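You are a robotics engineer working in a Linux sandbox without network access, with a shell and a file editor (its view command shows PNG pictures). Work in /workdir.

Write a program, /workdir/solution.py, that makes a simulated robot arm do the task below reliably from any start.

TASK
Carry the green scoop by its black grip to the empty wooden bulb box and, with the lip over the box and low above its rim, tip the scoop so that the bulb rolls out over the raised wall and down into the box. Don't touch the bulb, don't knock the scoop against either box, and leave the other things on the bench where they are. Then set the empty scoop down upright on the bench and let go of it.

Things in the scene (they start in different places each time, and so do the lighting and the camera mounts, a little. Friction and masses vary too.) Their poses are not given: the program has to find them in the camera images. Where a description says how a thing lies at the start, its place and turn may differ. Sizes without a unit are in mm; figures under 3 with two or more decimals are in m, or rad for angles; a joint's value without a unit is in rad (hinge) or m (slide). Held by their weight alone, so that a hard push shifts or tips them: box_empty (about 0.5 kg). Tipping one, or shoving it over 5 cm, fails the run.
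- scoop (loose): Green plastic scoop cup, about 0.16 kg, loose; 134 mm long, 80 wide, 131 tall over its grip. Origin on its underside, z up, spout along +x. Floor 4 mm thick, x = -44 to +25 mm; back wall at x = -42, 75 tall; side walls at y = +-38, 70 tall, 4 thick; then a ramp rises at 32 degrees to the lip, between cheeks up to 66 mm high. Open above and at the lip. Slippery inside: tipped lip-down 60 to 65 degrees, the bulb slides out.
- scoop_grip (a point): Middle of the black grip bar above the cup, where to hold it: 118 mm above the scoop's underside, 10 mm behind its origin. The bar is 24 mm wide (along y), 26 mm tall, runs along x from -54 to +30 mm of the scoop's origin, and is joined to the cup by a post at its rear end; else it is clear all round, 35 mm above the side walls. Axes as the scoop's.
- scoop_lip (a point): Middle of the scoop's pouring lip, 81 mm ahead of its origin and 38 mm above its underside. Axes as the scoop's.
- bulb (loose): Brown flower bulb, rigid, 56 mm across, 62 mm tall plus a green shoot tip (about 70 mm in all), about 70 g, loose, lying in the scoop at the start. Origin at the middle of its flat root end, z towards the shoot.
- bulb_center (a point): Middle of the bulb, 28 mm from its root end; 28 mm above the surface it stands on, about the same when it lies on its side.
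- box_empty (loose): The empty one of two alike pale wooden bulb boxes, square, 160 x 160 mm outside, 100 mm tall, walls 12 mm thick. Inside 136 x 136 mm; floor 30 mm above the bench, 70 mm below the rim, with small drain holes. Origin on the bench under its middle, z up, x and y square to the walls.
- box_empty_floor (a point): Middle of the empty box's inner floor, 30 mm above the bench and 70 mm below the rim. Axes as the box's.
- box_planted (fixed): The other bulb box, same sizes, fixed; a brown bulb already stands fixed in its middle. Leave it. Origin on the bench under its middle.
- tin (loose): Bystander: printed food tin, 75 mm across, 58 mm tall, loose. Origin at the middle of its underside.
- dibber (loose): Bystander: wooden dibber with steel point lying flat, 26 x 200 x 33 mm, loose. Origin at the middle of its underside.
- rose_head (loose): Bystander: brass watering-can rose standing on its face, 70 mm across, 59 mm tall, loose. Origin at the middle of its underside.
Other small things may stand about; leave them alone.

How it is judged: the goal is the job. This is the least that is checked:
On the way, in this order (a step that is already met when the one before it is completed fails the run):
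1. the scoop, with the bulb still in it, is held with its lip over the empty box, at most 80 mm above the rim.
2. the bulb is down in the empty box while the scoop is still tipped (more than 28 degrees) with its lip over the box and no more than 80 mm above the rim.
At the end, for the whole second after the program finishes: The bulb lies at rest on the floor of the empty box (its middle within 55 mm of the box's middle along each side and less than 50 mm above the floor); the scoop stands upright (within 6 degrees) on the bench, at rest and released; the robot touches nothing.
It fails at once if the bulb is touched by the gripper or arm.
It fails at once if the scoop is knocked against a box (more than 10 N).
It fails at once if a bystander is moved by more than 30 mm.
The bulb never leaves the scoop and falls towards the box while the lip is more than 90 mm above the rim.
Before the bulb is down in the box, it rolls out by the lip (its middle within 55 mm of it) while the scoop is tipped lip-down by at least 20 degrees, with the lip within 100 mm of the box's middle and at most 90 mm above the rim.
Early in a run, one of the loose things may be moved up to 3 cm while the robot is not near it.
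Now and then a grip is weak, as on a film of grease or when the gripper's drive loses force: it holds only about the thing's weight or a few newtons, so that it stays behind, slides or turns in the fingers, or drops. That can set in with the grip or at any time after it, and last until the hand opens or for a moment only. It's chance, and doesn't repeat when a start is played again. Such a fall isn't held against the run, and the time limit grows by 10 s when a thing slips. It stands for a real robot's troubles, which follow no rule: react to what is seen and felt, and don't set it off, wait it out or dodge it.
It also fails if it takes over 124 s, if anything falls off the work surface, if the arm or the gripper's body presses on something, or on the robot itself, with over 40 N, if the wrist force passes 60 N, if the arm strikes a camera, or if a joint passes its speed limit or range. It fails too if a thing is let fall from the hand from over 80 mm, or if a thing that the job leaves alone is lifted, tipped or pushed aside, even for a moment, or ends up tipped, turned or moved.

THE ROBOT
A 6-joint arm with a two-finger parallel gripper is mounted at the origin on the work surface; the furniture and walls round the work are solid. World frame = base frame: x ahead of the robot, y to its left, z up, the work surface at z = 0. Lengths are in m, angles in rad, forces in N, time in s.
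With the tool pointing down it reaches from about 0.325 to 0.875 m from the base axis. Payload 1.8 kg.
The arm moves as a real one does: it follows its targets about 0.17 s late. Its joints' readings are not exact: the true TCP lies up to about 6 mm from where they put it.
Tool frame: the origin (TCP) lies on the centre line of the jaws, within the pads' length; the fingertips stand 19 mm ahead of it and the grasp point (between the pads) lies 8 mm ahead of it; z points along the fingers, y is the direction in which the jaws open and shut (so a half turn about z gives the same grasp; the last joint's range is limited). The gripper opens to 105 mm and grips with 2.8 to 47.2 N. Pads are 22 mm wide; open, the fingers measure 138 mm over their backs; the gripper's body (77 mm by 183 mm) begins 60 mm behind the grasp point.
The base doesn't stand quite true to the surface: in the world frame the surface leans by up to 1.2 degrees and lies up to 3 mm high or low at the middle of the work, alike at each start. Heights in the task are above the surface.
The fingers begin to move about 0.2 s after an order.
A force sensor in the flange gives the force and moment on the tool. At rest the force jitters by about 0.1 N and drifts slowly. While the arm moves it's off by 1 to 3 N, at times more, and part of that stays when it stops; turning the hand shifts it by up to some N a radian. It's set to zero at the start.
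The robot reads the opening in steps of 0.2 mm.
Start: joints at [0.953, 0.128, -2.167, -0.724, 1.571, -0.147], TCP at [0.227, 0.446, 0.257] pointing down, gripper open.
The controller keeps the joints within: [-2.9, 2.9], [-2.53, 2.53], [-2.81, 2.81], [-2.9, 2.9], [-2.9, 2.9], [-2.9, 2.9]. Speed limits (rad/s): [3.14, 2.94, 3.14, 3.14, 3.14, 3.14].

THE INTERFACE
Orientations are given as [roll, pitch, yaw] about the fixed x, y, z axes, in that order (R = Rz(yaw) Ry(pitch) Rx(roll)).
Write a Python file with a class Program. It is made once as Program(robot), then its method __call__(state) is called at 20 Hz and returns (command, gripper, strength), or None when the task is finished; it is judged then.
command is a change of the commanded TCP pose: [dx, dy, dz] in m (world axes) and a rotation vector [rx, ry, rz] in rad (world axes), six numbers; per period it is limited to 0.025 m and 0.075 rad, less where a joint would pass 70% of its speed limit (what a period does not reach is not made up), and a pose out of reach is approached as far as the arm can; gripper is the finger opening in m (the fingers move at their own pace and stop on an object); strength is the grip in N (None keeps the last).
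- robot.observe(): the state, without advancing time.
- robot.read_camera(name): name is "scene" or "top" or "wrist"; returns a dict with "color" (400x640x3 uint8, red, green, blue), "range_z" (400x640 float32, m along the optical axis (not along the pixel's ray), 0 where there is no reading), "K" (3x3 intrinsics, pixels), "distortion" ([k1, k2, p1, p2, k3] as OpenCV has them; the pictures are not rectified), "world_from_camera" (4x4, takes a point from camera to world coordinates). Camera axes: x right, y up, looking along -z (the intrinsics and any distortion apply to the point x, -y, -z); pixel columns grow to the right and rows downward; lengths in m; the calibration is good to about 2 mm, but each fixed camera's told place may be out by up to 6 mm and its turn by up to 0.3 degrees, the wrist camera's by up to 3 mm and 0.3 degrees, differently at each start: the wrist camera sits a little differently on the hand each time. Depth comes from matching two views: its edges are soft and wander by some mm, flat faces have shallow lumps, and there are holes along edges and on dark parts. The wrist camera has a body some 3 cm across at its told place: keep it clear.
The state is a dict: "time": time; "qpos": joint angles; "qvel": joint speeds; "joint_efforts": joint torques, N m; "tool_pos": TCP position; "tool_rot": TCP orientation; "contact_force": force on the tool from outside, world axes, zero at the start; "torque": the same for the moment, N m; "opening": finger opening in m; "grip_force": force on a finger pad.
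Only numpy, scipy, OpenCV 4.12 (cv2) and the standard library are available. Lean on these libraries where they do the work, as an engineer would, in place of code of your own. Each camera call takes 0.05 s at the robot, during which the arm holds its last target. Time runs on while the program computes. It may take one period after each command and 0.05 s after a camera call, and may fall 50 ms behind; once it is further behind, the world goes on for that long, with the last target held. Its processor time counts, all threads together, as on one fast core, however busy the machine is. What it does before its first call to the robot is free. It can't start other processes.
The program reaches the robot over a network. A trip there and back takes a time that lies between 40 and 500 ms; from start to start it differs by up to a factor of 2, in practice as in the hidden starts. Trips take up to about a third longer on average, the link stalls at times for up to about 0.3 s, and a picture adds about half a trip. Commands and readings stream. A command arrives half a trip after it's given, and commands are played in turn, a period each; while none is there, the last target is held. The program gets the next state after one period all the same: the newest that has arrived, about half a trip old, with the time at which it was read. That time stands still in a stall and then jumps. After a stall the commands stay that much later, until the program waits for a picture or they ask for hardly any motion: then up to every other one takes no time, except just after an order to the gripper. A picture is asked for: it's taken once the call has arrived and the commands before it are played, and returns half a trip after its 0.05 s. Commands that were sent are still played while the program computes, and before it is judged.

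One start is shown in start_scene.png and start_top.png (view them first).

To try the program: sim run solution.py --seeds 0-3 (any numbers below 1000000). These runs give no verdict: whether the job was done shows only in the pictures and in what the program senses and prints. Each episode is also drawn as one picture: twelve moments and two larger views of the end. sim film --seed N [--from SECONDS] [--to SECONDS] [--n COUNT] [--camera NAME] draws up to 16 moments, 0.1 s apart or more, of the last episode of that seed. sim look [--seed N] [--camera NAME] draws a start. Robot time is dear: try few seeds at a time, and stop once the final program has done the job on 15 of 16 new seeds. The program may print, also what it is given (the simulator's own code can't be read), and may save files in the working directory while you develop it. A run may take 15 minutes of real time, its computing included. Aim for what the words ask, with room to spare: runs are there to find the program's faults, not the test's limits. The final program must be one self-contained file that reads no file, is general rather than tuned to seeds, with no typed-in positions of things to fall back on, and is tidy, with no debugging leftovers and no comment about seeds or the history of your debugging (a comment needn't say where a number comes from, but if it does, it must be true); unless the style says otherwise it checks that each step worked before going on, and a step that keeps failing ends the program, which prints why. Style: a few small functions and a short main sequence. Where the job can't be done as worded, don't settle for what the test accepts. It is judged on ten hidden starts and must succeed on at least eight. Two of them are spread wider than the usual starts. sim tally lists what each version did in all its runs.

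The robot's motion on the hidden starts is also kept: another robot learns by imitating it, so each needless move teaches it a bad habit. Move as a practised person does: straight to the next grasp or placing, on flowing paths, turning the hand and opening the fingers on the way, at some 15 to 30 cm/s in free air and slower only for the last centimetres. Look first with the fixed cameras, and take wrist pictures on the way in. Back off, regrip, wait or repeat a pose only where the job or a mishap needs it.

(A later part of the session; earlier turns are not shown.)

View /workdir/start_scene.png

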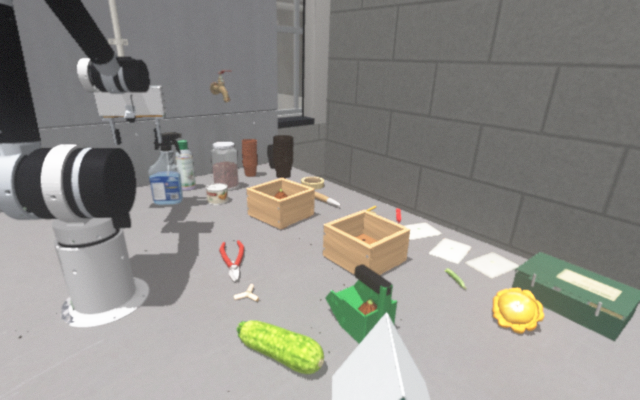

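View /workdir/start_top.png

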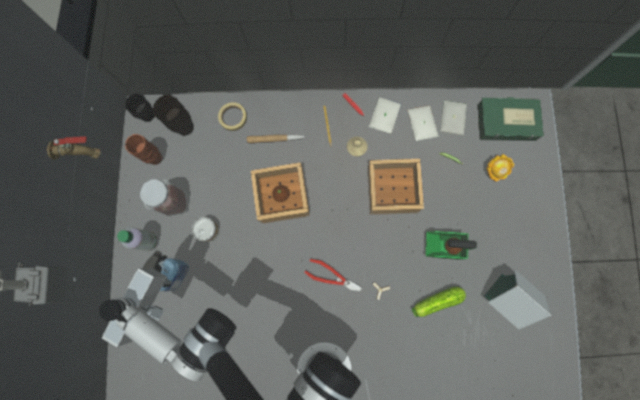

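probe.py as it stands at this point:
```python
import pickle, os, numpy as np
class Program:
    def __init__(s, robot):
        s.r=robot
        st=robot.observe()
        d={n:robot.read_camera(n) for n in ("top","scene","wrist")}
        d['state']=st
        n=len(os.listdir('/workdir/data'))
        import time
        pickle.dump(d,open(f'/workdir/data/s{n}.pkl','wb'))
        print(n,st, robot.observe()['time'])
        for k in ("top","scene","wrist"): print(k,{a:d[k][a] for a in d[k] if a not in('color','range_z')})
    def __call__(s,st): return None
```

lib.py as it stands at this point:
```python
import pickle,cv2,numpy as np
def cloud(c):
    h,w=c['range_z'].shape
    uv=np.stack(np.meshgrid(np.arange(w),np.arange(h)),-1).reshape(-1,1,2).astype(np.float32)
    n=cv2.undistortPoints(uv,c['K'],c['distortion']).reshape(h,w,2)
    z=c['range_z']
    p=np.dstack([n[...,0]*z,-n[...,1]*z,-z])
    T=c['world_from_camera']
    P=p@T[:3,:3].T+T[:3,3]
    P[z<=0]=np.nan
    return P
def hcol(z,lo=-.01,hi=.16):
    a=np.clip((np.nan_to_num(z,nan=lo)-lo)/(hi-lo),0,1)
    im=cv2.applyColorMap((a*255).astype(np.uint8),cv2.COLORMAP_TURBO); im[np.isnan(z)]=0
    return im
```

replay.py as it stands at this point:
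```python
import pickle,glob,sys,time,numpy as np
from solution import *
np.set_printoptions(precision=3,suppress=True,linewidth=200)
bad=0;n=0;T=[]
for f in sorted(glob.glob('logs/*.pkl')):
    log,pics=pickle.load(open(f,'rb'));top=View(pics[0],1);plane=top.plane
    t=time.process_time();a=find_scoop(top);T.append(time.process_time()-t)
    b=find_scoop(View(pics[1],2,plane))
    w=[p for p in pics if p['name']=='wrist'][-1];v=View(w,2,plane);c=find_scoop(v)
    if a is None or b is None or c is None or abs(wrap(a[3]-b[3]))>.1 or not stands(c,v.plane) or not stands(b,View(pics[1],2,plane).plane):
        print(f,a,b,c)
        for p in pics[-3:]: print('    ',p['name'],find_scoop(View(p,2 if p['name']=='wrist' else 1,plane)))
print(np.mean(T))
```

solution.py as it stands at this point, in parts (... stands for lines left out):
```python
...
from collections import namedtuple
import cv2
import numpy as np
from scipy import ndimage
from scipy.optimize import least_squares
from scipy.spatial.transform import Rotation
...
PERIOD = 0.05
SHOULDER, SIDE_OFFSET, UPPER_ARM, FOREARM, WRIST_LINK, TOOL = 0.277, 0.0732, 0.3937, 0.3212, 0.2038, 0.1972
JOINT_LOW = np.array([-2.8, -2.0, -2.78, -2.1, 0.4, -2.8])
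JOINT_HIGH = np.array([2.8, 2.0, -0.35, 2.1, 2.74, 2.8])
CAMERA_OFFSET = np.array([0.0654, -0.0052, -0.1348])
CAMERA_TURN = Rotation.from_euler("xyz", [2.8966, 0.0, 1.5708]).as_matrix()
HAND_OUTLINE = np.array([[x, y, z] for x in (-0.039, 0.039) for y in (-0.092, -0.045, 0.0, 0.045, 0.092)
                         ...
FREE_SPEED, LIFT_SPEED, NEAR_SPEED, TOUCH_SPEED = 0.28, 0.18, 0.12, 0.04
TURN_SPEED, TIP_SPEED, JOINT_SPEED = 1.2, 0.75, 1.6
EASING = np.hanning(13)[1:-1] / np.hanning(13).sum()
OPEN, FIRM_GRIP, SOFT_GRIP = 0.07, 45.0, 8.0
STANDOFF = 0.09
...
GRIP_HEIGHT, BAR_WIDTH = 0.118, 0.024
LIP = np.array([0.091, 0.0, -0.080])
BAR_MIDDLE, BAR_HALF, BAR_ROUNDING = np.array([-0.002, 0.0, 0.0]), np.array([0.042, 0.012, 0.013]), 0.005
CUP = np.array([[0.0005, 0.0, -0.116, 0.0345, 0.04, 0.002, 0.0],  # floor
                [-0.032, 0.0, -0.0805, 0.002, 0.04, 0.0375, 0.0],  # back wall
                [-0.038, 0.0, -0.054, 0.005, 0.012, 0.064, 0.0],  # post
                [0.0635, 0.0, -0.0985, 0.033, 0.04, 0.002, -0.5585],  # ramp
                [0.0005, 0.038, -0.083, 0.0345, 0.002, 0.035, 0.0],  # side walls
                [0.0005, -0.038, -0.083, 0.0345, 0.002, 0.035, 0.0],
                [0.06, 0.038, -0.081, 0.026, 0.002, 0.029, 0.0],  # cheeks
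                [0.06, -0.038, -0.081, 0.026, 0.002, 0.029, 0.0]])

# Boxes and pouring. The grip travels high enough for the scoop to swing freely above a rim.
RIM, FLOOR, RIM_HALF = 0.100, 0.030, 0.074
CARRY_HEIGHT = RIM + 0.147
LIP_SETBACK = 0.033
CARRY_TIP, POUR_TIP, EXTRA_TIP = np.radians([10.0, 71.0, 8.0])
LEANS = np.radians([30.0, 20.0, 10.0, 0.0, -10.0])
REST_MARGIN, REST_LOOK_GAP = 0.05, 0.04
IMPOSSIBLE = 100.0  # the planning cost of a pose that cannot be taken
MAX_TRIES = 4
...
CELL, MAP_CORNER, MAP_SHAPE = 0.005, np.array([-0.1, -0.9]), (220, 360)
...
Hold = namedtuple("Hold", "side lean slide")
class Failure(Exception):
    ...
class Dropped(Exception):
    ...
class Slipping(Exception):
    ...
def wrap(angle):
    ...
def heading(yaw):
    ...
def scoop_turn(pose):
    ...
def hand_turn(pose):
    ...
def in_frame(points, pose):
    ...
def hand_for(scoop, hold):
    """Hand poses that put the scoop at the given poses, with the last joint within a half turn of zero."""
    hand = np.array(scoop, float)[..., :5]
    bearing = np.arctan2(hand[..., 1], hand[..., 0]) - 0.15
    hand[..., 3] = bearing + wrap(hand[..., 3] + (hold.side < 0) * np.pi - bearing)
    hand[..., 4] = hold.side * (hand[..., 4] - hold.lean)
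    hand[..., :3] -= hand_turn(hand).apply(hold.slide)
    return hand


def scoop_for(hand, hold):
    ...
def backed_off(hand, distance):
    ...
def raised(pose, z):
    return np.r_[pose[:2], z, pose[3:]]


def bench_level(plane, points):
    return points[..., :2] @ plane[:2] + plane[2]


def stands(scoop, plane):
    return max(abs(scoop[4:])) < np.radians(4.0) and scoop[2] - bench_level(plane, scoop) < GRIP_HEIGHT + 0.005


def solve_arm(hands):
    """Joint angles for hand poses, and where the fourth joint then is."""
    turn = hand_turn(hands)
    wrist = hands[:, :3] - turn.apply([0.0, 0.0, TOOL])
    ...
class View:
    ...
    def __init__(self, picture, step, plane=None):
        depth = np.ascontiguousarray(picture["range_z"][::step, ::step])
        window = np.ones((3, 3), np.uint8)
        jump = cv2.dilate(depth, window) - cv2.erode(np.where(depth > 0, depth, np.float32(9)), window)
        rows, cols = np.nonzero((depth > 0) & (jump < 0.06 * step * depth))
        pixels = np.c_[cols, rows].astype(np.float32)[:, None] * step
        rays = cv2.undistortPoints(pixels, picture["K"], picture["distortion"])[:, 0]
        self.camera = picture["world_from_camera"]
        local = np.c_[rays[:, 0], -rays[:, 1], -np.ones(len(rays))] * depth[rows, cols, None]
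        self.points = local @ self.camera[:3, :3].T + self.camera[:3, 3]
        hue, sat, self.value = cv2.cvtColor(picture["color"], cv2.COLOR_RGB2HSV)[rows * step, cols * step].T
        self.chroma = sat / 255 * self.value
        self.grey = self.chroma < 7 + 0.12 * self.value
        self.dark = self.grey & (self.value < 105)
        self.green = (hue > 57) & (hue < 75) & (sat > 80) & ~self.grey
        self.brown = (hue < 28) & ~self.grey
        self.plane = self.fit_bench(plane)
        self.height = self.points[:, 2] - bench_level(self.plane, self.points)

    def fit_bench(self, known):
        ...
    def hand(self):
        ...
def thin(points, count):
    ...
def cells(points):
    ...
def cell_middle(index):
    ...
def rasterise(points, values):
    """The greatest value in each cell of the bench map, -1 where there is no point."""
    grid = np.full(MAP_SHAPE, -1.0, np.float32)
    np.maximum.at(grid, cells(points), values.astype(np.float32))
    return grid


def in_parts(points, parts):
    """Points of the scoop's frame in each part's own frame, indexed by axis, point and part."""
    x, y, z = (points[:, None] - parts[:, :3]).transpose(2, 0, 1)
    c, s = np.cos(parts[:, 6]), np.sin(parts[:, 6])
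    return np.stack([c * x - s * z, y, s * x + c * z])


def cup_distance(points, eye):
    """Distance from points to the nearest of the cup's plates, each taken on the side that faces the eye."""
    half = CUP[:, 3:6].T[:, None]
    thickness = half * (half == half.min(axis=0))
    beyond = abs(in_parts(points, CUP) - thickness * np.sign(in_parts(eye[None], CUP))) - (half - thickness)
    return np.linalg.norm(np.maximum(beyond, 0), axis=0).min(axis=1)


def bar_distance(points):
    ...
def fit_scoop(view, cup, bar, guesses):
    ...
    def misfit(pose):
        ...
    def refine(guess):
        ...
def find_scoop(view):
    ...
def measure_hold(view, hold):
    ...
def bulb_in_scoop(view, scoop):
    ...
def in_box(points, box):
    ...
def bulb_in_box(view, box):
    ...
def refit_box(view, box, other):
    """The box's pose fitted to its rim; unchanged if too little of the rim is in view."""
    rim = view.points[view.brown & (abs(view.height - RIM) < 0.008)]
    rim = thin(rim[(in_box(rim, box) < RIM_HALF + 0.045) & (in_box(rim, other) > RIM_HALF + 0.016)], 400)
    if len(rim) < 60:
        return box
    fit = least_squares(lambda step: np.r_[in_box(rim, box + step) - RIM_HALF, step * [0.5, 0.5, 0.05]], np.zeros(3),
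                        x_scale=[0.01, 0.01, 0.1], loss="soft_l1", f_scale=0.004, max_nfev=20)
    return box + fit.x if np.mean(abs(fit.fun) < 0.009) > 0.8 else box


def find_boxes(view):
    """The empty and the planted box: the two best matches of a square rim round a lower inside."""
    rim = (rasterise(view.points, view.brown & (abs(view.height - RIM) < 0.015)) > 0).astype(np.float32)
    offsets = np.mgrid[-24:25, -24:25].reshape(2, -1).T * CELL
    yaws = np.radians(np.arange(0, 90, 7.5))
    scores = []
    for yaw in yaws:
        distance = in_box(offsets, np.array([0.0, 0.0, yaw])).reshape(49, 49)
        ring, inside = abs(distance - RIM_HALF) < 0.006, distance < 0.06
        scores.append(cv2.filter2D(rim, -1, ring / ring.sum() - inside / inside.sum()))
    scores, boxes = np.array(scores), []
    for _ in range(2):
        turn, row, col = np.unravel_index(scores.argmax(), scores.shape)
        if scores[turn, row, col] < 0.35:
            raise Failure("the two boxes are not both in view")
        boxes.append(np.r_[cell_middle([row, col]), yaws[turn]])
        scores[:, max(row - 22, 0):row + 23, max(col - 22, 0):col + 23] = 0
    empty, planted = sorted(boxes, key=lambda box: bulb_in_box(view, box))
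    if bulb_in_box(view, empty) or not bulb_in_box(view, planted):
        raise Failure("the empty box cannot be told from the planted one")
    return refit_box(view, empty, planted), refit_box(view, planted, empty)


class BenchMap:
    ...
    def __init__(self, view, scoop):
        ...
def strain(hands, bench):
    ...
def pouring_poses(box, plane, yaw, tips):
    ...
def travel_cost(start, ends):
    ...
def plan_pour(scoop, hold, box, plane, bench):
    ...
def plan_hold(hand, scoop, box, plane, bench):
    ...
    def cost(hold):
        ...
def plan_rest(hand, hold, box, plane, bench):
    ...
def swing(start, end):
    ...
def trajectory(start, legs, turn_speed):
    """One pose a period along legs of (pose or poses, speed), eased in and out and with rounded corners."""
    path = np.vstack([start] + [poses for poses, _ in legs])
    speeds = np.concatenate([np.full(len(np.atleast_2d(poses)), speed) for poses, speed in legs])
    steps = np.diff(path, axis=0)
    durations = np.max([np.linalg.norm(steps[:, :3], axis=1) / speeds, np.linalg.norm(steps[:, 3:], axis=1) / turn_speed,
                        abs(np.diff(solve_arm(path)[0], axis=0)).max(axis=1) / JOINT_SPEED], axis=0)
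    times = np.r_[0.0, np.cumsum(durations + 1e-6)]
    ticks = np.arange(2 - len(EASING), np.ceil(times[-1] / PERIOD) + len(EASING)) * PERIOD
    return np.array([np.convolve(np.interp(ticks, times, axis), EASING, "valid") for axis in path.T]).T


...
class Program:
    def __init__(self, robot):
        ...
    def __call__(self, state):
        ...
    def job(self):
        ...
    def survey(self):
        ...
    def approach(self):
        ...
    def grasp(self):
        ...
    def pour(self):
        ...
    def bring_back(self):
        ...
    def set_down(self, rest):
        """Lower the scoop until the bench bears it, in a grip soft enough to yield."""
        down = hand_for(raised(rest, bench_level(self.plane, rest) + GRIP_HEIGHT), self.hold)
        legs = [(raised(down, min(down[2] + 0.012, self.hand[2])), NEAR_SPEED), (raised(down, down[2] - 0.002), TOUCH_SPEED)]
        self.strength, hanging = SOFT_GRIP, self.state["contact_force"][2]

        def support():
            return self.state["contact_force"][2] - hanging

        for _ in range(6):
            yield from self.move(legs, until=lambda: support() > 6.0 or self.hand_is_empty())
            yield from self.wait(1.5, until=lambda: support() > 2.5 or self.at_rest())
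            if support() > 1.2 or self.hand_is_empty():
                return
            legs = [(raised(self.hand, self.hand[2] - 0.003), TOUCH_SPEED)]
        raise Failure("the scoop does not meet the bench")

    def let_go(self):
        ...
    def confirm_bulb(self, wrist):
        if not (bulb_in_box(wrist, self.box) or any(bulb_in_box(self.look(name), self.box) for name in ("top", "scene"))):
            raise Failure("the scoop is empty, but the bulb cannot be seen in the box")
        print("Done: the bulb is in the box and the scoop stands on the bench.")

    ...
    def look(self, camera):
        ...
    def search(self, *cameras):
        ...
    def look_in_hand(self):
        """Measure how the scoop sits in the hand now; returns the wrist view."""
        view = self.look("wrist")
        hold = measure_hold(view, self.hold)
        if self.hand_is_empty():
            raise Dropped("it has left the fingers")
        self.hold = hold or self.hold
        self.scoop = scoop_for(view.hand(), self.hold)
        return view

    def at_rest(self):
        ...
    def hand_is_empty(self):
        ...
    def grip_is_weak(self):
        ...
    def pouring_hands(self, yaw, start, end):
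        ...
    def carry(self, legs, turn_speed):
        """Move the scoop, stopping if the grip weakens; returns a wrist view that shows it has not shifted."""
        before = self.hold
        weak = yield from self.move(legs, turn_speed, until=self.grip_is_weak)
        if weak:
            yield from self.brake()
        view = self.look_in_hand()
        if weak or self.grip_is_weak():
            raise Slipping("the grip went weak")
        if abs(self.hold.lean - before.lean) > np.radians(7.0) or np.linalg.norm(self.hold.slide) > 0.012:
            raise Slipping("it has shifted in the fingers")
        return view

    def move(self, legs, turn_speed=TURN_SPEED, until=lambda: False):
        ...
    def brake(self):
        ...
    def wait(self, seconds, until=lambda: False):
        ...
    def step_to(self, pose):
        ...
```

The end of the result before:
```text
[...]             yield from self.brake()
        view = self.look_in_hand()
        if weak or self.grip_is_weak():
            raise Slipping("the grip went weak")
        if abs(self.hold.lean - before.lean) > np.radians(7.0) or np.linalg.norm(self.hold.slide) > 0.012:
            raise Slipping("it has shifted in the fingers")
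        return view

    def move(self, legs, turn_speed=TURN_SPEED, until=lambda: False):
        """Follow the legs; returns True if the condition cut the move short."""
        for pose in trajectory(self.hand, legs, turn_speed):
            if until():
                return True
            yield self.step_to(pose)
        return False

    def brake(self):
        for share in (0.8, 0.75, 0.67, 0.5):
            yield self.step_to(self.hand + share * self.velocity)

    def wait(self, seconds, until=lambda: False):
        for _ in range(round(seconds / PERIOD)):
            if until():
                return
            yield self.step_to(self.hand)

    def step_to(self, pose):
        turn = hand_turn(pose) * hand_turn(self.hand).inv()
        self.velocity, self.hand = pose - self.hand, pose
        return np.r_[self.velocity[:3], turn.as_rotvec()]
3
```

```bash
cd /workdir; python3 - <<'E'
s=open('solution.py').read()
def rep(a,b):
    global s
    assert a in s,a
    s=s.replace(a,b)
rep("RIM + 0.147","RIM + 0.152")
rep("# Arm\n","# Arm: link lengths, the joint ranges to plan within, and the camera and gripper body in the tool frame.\n")
rep("# Motion\n","# Motion: speeds in m/s and rad/s, the window that smooths paths, and the gripper's settings.\n")
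rep("np.arctan2(hand[..., 1], hand[..., 0]) - 0.15","np.arctan2(hand[..., 1], hand[..., 0]) - np.arctan2(SIDE_OFFSET, np.hypot(hand[..., 0], hand[..., 1]))")
rep('''def in_parts(points, parts):
    """Points of the scoop's frame in each part's own frame, indexed by axis, point and part."""
    x, y, z = (points[:, None] - parts[:, :3]).transpose(2, 0, 1)
    c, s = np.cos(parts[:, 6]), np.sin(parts[:, 6])''','''def in_plates(points):
    """Points of the scoop's frame in each plate's own frame, indexed by axis, point and plate."""
    x, y, z = (points[:, None] - CUP[:, :3]).transpose(2, 0, 1)
    c, s = np.cos(CUP[:, 6]), np.sin(CUP[:, 6])''')
rep("in_parts(points, CUP)","in_plates(points)");rep("in_parts(eye[None], CUP)","in_plates(eye[None])")
rep("(jump < 0.06 * step * depth))","(jump < 0.06 * step * depth))  # depth is smeared across edges")
rep('''def stands(scoop, plane):
''','''def stands(scoop, plane):
    """Whether the scoop is upright and down on the bench."""
''')
rep('''        """Measure how the scoop sits in the hand now; returns the wrist view."""''','''        """Measure how the scoop sits in the hand now; returns the wrist view, or None if it does not show that."""''')
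rep('''        self.scoop = scoop_for(view.hand(), self.hold)
        return view
''','''        self.scoop = scoop_for(view.hand(), self.hold)
        return view if hold else None
''')
rep('''        if abs(self.hold.lean - before.lean) > np.radians(7.0) or np.linalg.norm(self.hold.slide) > 0.012:
''','''        turned, slid = abs(self.hold.lean - before.lean), np.linalg.norm(self.hold.slide)
        if view is None or turned > np.radians(7.0) or slid > 0.012:
''')
rep('''    durations = np.max([np.linalg.norm(steps[:, :3], axis=1) / speeds, np.linalg.norm(steps[:, 3:], axis=1) / turn_speed,
''','''    durations = np.max([np.linalg.norm(steps[:, :3], axis=1) / speeds,
                        np.linalg.norm(steps[:, 3:], axis=1) / turn_speed,
''')
rep('''        legs = [(raised(down, min(down[2] + 0.012, self.hand[2])), NEAR_SPEED), (raised(down, down[2] - 0.002), TOUCH_SPEED)]
''','''        legs = [(raised(down, min(down[2] + 0.012, self.hand[2])), NEAR_SPEED),
                (raised(down, down[2] - 0.002), TOUCH_SPEED)]
''')
rep('''        if not (bulb_in_box(wrist, self.box) or any(bulb_in_box(self.look(name), self.box) for name in ("top", "scene"))):
''','''        fixed = (self.look(camera) for camera in ("top", "scene"))
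        if not (bulb_in_box(wrist, self.box) or any(bulb_in_box(view, self.box) for view in fixed)):
''')
open('solution.py','w').write(s)
E
awk 'length>120' solution.py
cat > t4.py <<'E'
import pickle,glob,numpy as np
from solution import *
np.set_printoptions(precision=0,suppress=True,linewidth=200)
seen=set()
for f in sorted(glob.glob('logs/*.pkl')):
    log,pics=pickle.load(open(f,'rb'));top=View(pics[0],1);k=tuple(pics[0]['world_from_camera'][:3,3].round(4))
    if k in seen: continue
    seen.add(k);b,pl=find_boxes(top);b2=refit_box(View(pics[2],1,top.plane),b,pl)
    for p in pics[3:]:
        if p['name']!='wrist': continue
        v=View(p,2,top.plane)
        if v.hand()[2]>.23 and np.linalg.norm(v.hand()[:2]-b2[:2])<.15: break
    b3=refit_box(v,b2,pl)
    err=[np.linalg.norm((refit_box(v,b3+np.r_[.03*heading(a),0],pl)-b3)[:2])*1e3 for a in np.arange(8)*np.pi/4]
    print(f[5:13],(b2-b)[:2]*1e3,(b3-b2)[:2]*1e3,np.array(err))
E
python3 t4.py
```

```text
19484146 [23. -9.] [ 7. -4.] [0. 0. 0. 0. 0. 0. 0. 0.]
19484202 [  2. -16.] [-2. -0.] [0. 0. 0. 0. 0. 0. 0. 0.]
19484336 [14.  9.] [-6.  2.] [0. 0. 0. 0. 0. 0. 0. 0.]
19600943 [24. -3.] [1. 1.] [0. 0. 0. 0. 0. 0. 0. 0.]
19601003 [21. -8.] [1. 4.] [0. 0. 0. 0. 0. 0. 0. 0.]
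19601075 [17. -8.] [12. -0.] [0. 0. 0. 0. 0. 0. 0. 0.]
19601192 [-27.  13.] [2. 2.] [0. 0. 0. 0. 0. 0. 0. 0.]
19623940 [-14.  -8.] [ 4. -3.] [0. 0. 0. 0. 0. 0. 0. 0.]
19625463 [16.  2.] [6. 5.] [0. 0. 0. 0. 0. 0. 0. 0.]
20123446 [  7. -19.] [2. 3.] [0. 0. 0. 0. 0. 0. 0. 0.]
20123463 [-7. 26.] [ 8. -2.] [0. 0. 0. 0. 0. 0. 0. 0.]
20123520 [18.  8.] [-6. -2.] [0. 0. 0. 0. 0. 0. 0. 0.]
20123569 [-13.   9.] [-1. -2.] [0. 0. 0. 0. 0. 0. 0. 0.]
20146255 [ -6. -27.] [-5. -1.] [ 0.  0.  0.  0.  0.  0. 30. 22.]
20149445 [20. -6.] [  3. -10.] [0. 0. 0. 0. 0. 0. 0. 0.]
20157626 [20. 16.] [ 5. -2.] [0. 0. 0. 0. 0. 0. 0. 0.]
20167300 [ -6. -18.] [6. 6.] [ 0.  0. 31. 21.  0.  0.  0.  0.]
```

```bash
cd /workdir; sim run solution.py --seeds 100-107 | tee o2.txt | sed 's/(forces smoothed.*limit)//' | grep -v "printed\|drawn"
```

```text
seed 100: ran (21.08 s, 0.32 s of it while the program computed)
  peaks : {'wrist_N': 6.54, 'joint_speed': 0.37}
    Done: the bulb is in the box and the scoop stands on the bench.
seed 101: ran (19.83 s, 0.28 s of it while the program computed)
  peaks : {'wrist_N': 5.56, 'joint_speed': 0.38}
    Done: the bulb is in the box and the scoop stands on the bench.
seed 102: ran (21.54 s, 0.33 s of it while the program computed)
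  peaks : {'wrist_N': 5.73, 'joint_speed': 0.51}
    Done: the bulb is in the box and the scoop stands on the bench.
seed 103: ran (1.74 s, 0.07 s of it while the program computed)
  peaks : {'wrist_N': 0.02, 'joint_speed': 0.0}
    Stopped: the two boxes are not both in view.
seed 104: ran (19.91 s, 0.29 s of it while the program computed)
  peaks : {'wrist_N': 6.53, 'joint_speed': 0.46}
    Done: the bulb is in the box and the scoop stands on the bench.
seed 105: ran (21.18 s, 0.28 s of it while the program computed)
  peaks : {'wrist_N': 7.48, 'joint_speed': 0.39}
    Done: the bulb is in the box and the scoop stands on the bench.
seed 106: ran (21.57 s, 0.29 s of it while the program computed)
  peaks : {'wrist_N': 6.49, 'joint_speed': 0.39}
    Done: the bulb is in the box and the scoop stands on the bench.
seed 107: ran (19.98 s, 0.31 s of it while the program computed)
  peaks : {'wrist_N': 3.17, 'joint_speed': 0.46}
    Done: the bulb is in the box and the scoop stands on the bench.
8 run
```

```bash
cd /workdir; sim run probe.py --seeds 103 >/dev/null; python3 - <<'E'
import pickle,cv2,numpy as np
from solution import *
from lib import cloud,hcol
d=pickle.load(open('data/s8.pkl','rb'));c=d['top'];v=View(c,1);print(v.plane)
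m=abs(v.height-RIM)<.015;m&=(v.points[:,0]>.35)&(v.points[:,0]<.72)&(abs(v.points[:,1])<.35)
print(m.sum(),v.brown[m].mean(),np.percentile(v.chroma[m],[5,50,95]),np.percentile(v.value[m],[5,50,95]))
hsv=cv2.cvtColor(c['color'],cv2.COLOR_RGB2HSV);P=cloud(c);h=P[...,2]-bench_level(v.plane,P)
m=(abs(h-RIM)<.015)&(P[...,0]>.35)&(P[...,0]<.72)&(abs(P[...,1])<.35);print(np.percentile(hsv[m],[5,25,50,75,95],axis=0))
print(np.median(c['color'][abs(h)<.003],axis=0))
cv2.imwrite('m.png',np.vstack([np.hstack([c['color'][...,::-1],hcol(h)]),np.hstack([d['scene']['color'][...,::-1],d['wrist']['color'][...,::-1]])]))
E
```

View /workdir/m.png

```text
[ 0.00887106  0.00310326 -0.00556913]
1253 0.538707102952913 [31.98588235 58.4        71.33333333] [ 85. 195. 214.]
[[ 21.   65.   80.8]
 [ 26.   74.  157. ]
 [ 27.   83.  195. ]
 [ 30.   87.  209. ]
 [ 33.  129.2 214. ]]
[130. 135. 135.]
```

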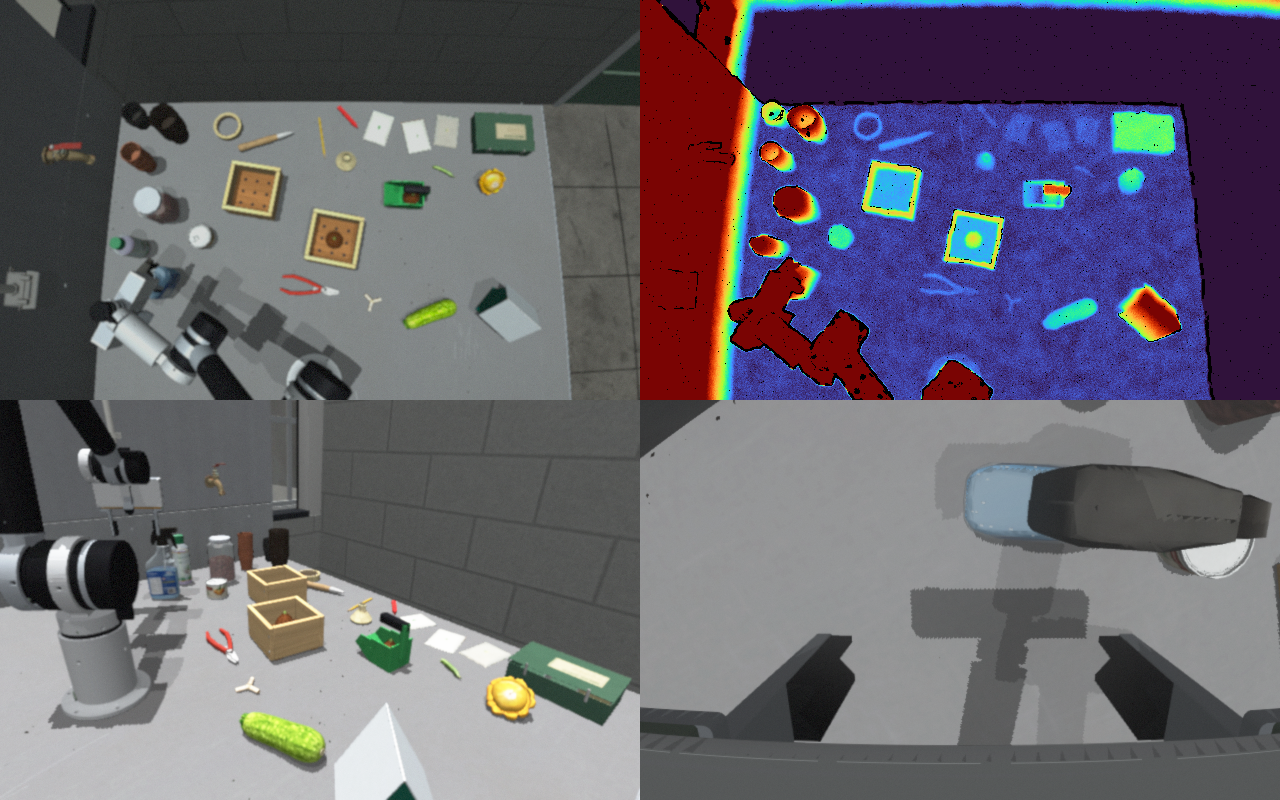

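```bash
cd /workdir; python3 - <<'E'
s=open('solution.py').read()
def rep(a,b):
    global s
    assert a in s,a
    s=s.replace(a,b)
rep("view.points[view.brown & (abs(view.height - RIM) < 0.008)]","view.points[~view.green & ~view.dark & (abs(view.height - RIM) < 0.008)]")
rep("rasterise(view.points, view.brown & (abs(view.height - RIM) < 0.015))","rasterise(view.points, abs(view.height - RIM) < 0.015)")
rep("self.value < 105","self.value < 130")
rep("(hue < 28) & ~self.grey","(hue < 40) & ~self.grey")
open('solution.py','w').write(s)
E
cat > t5.py <<'E'
import pickle,glob,numpy as np,cv2
from solution import *
np.set_printoptions(precision=2,suppress=True,linewidth=200)
seen=set();L=[pickle.load(open(f,'rb'))[1] for f in sorted(glob.glob('logs/*.pkl'))]
d=pickle.load(open('data/s8.pkl','rb'));L.append([d['top'],d['wrist']])
for pics in L:
    k=tuple(pics[0]['world_from_camera'][:3,3].round(4))
    if k in seen: continue
    seen.add(k);top=View(pics[0],1);out=[]
    for v in (top,View(pics[1],2,top.plane)):
        m=abs(v.height)<.003;out.append(np.r_[np.median(v.value[m]),np.median(v.chroma[m]/(7+.12*v.value[m]))])
    b,pl=find_boxes(top);sc=find_scoop(top);bm=BenchMap(top,sc)
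    cnt=lambda box:np.sum((in_box(top.points, box) < 0.055) & (top.height > FLOOR + 0.025) & (top.height < RIM)& top.brown)
    print(*out,b,pl,cnt(b),cnt(pl),sc,(bm.room>.1).sum())
E
python3 t5.py; python3 t4.py; OMP_NUM_THREADS=1 python3 replay.py | grep -c logs
```

```text
[117.    0.2] [136.    0.3] [ 0.59 -0.11  0.19] [0.58 0.12 0.05] 1 181 [ 0.58 -0.32  0.12  3.72  0.01  0.  ] 7663
[121.     0.15] [129.     0.05] [ 0.5  -0.09  0.05] [0.47 0.14 0.01] 0 198 [ 0.4  -0.24  0.12  5.64 -0.01 -0.07] 6877
[127.     0.13] [134.     0.14] [ 0.57 -0.    0.06] [0.65 0.25 0.17] 0 191 [ 0.37 -0.45  0.12  5.58 -0.02 -0.07] 14332
[113.     0.24] [127.     0.04] [ 0.62  0.21 -0.05] [ 0.52 -0.03  1.3 ] 0 224 [ 0.44 -0.37  0.12  1.84  0.01  0.02] 8392
[121.     0.18] [138.     0.14] [ 0.53 -0.05  0.03] [0.55 0.21 1.24] 0 190 [ 0.4  -0.33  0.13  6.37 -0.04  0.04] 8103
[134.     0.18] [139.     0.12] [ 0.57 -0.14  1.47] [0.48 0.2  0.1 ] 0 206 [ 0.53 -0.33  0.12  3.9  -0.05  0.01] 6751
[131.     0.14] [152.     0.21] [0.48 0.11 0.09] [ 0.57 -0.18  1.27] 0 200 [ 0.52 -0.48  0.11  1.07 -0.03 -0.  ] 7323
[111.     0.15] [153.     0.13] [0.53 0.02 1.45] [ 0.39 -0.22  1.21] 0 220 [ 0.63 -0.28  0.12  2.09 -0.01 -0.1 ] 9457
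[133.     0.27] [168.     0.41] [0.48 0.2  0.11] [ 0.46 -0.1  -0.08] 0 205 [ 0.58 -0.31  0.12  2.67  0.02 -0.05] 6894
[123.     0.09] [122.     0.27] [0.48 0.06 1.44] [ 0.54 -0.16  0.19] 0 205 [ 0.46 -0.34  0.12  5.16  0.02  0.05] 6719
[122.     0.13] [142.     0.16] [0.44 0.03 1.38] [ 0.39 -0.18  0.83] 0 221 [ 0.5  -0.32  0.12  0.92 -0.02 -0.05] 6685
[128.     0.13] [126.     0.13] [ 0.52 -0.1   1.46] [0.46 0.24 1.43] 0 207 [ 0.55 -0.28  0.12 -0.56 -0.04 -0.05] 4470
[128.     0.22] [148.     0.07] [0.6  0.13 1.46] [ 0.61 -0.11  1.45] 0 181 [ 0.38 -0.34  0.12  1.28  0.01  0.01] 10062
[118.     0.21] [149.     0.07] [0.52 0.11 0.18] [ 0.54 -0.15  0.13] 0 206 [ 0.39 -0.43  0.12  1.55 -0.01  0.02] 9968
[126.     0.09] [127.     0.18] [ 0.44 -0.04  0.15] [0.5  0.18 0.33] 0 219 [ 0.43 -0.3   0.12  0.54 -0.01  0.01] 5489
[132.     0.14] [141.     0.09] [0.45 0.21 1.39] [ 0.42 -0.06 -0.04] 0 211 [ 0.56 -0.41  0.12  1.82 -0.   -0.03] 5184
[131.     0.18] [139.     0.09] [ 0.64 -0.24 -0.05] [0.56 0.02 0.29] 4 194 [ 0.41 -0.36  0.12  5.57 -0.02  0.03] 8158
[135.     0.24] [149.     0.07] [0.6  0.21 1.42] [ 0.44 -0.05  1.38] 0 222 [ 0.59 -0.3   0.12  1.51  0.03  0.01] 7222
19484146 [23. -9.] [ 7. -4.] [0. 0. 0. 0. 0. 0. 0. 0.]
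19484202 [  2. -16.] [-2. -0.] [0. 0. 0. 0. 0. 0. 0. 0.]
19484336 [14.  9.] [-6.  2.] [0. 0. 0. 0. 0. 0. 0. 0.]
19600943 [24. -3.] [1. 1.] [0. 0. 0. 0. 0. 0. 0. 0.]
19601003 [21. -8.] [1. 4.] [0. 0. 0. 0. 0. 0. 0. 0.]
19601075 [17. -8.] [12. -0.] [0. 0. 0. 0. 0. 0. 0. 0.]
19601192 [-27.  13.] [2. 2.] [0. 0. 0. 0. 0. 0. 0. 0.]
19623940 [-14.  -8.] [ 4. -3.] [0. 0. 0. 0. 0. 0. 0. 0.]
19625463 [15.  3.] [5. 4.] [0. 0. 0. 0. 0. 0. 0. 0.]
20123446 [  7. -19.] [2. 3.] [0. 0. 0. 0. 0. 0. 0. 0.]
20123463 [-7. 26.] [ 8. -2.] [0. 0. 0. 0. 0. 0. 0. 0.]
20123520 [18.  8.] [-6. -2.] [0. 0. 0. 0. 0. 0. 0. 0.]
20123569 [-13.   9.] [-1. -2.] [0. 0. 0. 0. 0. 0. 0. 0.]
20146255 [ -6. -27.] [-5. -1.] [ 0.  0.  0.  0.  0.  0. 30. 22.]
20149445 [20. -6.] [  3. -10.] [0. 0. 0. 0. 0. 0. 0. 0.]
20157626 [20. 16.] [ 5. -2.] [0. 0. 0. 0. 0. 0. 0. 0.]
20167300 [ -6. -18.] [6. 6.] [ 0.  0. 31. 21.  0.  0.  0.  0.]
10
```

```bash
cd /workdir; cat > t6.py <<'E'
import pickle,glob,numpy as np,cv2
from solution import *
seen=set();fails={};n=0
for f in sorted(glob.glob('logs/*.pkl')):
    pics=pickle.load(open(f,'rb'))[1];k=tuple(pics[0]['world_from_camera'][:3,3].round(4))
    if k in seen: continue
    seen.add(k);ref=None
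    for name,g,sat in (('ref',[1,1,1],1),('bright',[1.35]*3,1),('dim',[.65]*3,1),('warm',[1.06,1,.94],1),('cool',[.94,1,1.06],1),('pale',[1,1,1],.75)):
        def P(p):
            c=p['color'].astype(float);m=c.mean(2,keepdims=True);return dict(p,color=np.clip((m+(c-m)*sat)*g,0,255).astype(np.uint8))
        try:
            top=View(P(pics[0]),1);b,pl=find_boxes(top);sc=find_scoop(top);bm=BenchMap(top,sc)
            v=View(P(pics[1]),2,top.plane);w=find_scoop(v);assert bulb_in_scoop(v,w)
            hold=plan_hold(np.array([.2265,.4452,.2566,1.1,0]),sc,b,top.plane,bm)
            v3=View(P(pics[3]),2,top.plane);h=measure_hold(v3,Hold(1 if abs(wrap(v.hand()[3]-w[3]))<1 else -1,hold.lean,np.zeros(3)))
            r=np.r_[b[:2],sc[:2],w[:3],h.slide,h.lean*.1,(bm.room>.1).sum()*2e-6]
            if ref is None: ref=r
            if abs(r-ref).max()>.005: print(f,name,(r-ref).round(3))
        except Exception as e: print(f,name,repr(e))
E
OMP_NUM_THREADS=1 python3 t6.py
```

```text
logs/19623940_1505.pkl bright [ 0.     0.     0.005  0.002  0.    -0.    -0.    -0.     0.    -0.
  0.    -0.   ]
logs/19623940_1505.pkl dim [ 0.    -0.     0.005  0.002 -0.001 -0.     0.     0.     0.    -0.
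 -0.     0.   ]
logs/19623940_1505.pkl warm [ 0.     0.     0.006  0.001  0.     0.     0.    -0.     0.    -0.
 -0.    -0.   ]
logs/19623940_1505.pkl cool [-0.     0.     0.005  0.001  0.     0.     0.    -0.    -0.    -0.
  0.     0.   ]
logs/20123520_1971.pkl cool [ 0.    -0.    -0.005 -0.007  0.     0.     0.    -0.     0.    -0.
 -0.     0.   ]
```

```bash
cd /workdir; (sim run solution.py --seeds 103; sim run solution.py --seeds 200-207; sim run solution.py --seeds 208-215) | tee o3.txt | sed 's/(forces smoothed.*limit)//' | grep -v "printed\|drawn"
```

```text
seed 103: ran (19.96 s, 0.37 s of it while the program computed)
  peaks : {'wrist_N': 7.49, 'joint_speed': 0.38}
    Done: the bulb is in the box and the scoop stands on the bench.
1 run
seed 200: ran (21.34 s, 0.35 s of it while the program computed)
  peaks : {'wrist_N': 6.48, 'joint_speed': 0.39}
    Done: the bulb is in the box and the scoop stands on the bench.
seed 201: ran (20.2 s, 0.33 s of it while the program computed)
  peaks : {'wrist_N': 4.93, 'joint_speed': 0.51}
    Done: the bulb is in the box and the scoop stands on the bench.
seed 202: ran (21.15 s, 0.28 s of it while the program computed)
  peaks : {'wrist_N': 15.35, 'joint_speed': 0.51}
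    Done: the bulb is in the box and the scoop stands on the bench.
seed 203: ran (20.22 s, 0.33 s of it while the program computed)
  peaks : {'wrist_N': 8.44, 'joint_speed': 0.43}
    Done: the bulb is in the box and the scoop stands on the bench.
seed 204: ran (19.72 s, 0.33 s of it while the program computed)
  peaks : {'wrist_N': 6.37, 'joint_speed': 0.44}
    Done: the bulb is in the box and the scoop stands on the bench.
seed 205: ran (18.72 s, 0.31 s of it while the program computed)
  peaks : {'wrist_N': 16.59, 'joint_speed': 0.51}
    Done: the bulb is in the box and the scoop stands on the bench.
seed 206: ran (20.86 s, 0.32 s of it while the program computed)
  peaks : {'wrist_N': 5.14, 'joint_speed': 0.47}
    Done: the bulb is in the box and the scoop stands on the bench.
seed 207: ran (21.82 s, 0.29 s of it while the program computed)
  peaks : {'wrist_N': 6.27, 'joint_speed': 0.36}
    Done: the bulb is in the box and the scoop stands on the bench.
8 run
seed 208: ran (18.92 s, 0.33 s of it while the program computed)
  peaks : {'wrist_N': 6.28, 'joint_speed': 0.51}
    Done: the bulb is in the box and the scoop stands on the bench.
seed 209: ran (18.52 s, 0.33 s of it while the program computed)
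  peaks : {'wrist_N': 8.42, 'joint_speed': 0.51}
    Done: the bulb is in the box and the scoop stands on the bench.
seed 210: ran (20.42 s, 0.37 s of it while the program computed)
  peaks : {'wrist_N': 5.65, 'joint_speed': 0.33}
    Done: the bulb is in the box and the scoop stands on the bench.
seed 211: ran (21.49 s, 0.36 s of it while the program computed)
  peaks : {'wrist_N': 15.92, 'joint_speed': 0.43}
    Done: the bulb is in the box and the scoop stands on the bench.
seed 212: ran (19.91 s, 0.31 s of it while the program computed)
  peaks : {'wrist_N': 5.92, 'joint_speed': 0.45}
    Done: the bulb is in the box and the scoop stands on the bench.
seed 213: ran (20.54 s, 0.39 s of it while the program computed)
  peaks : {'wrist_N': 5.95, 'joint_speed': 0.43}
    Done: the bulb is in the box and the scoop stands on the bench.
seed 214: ran (20.29 s, 0.28 s of it while the program computed)
  peaks : {'wrist_N': 6.12, 'joint_speed': 0.45}
    Done: the bulb is in the box and the scoop stands on the bench.
seed 215: ran (21.56 s, 0.27 s of it while the program computed)
  peaks : {'wrist_N': 8.12, 'joint_speed': 0.34}
    Stopped: the scoop is empty, but the bulb cannot be seen in the box.
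8 run
```

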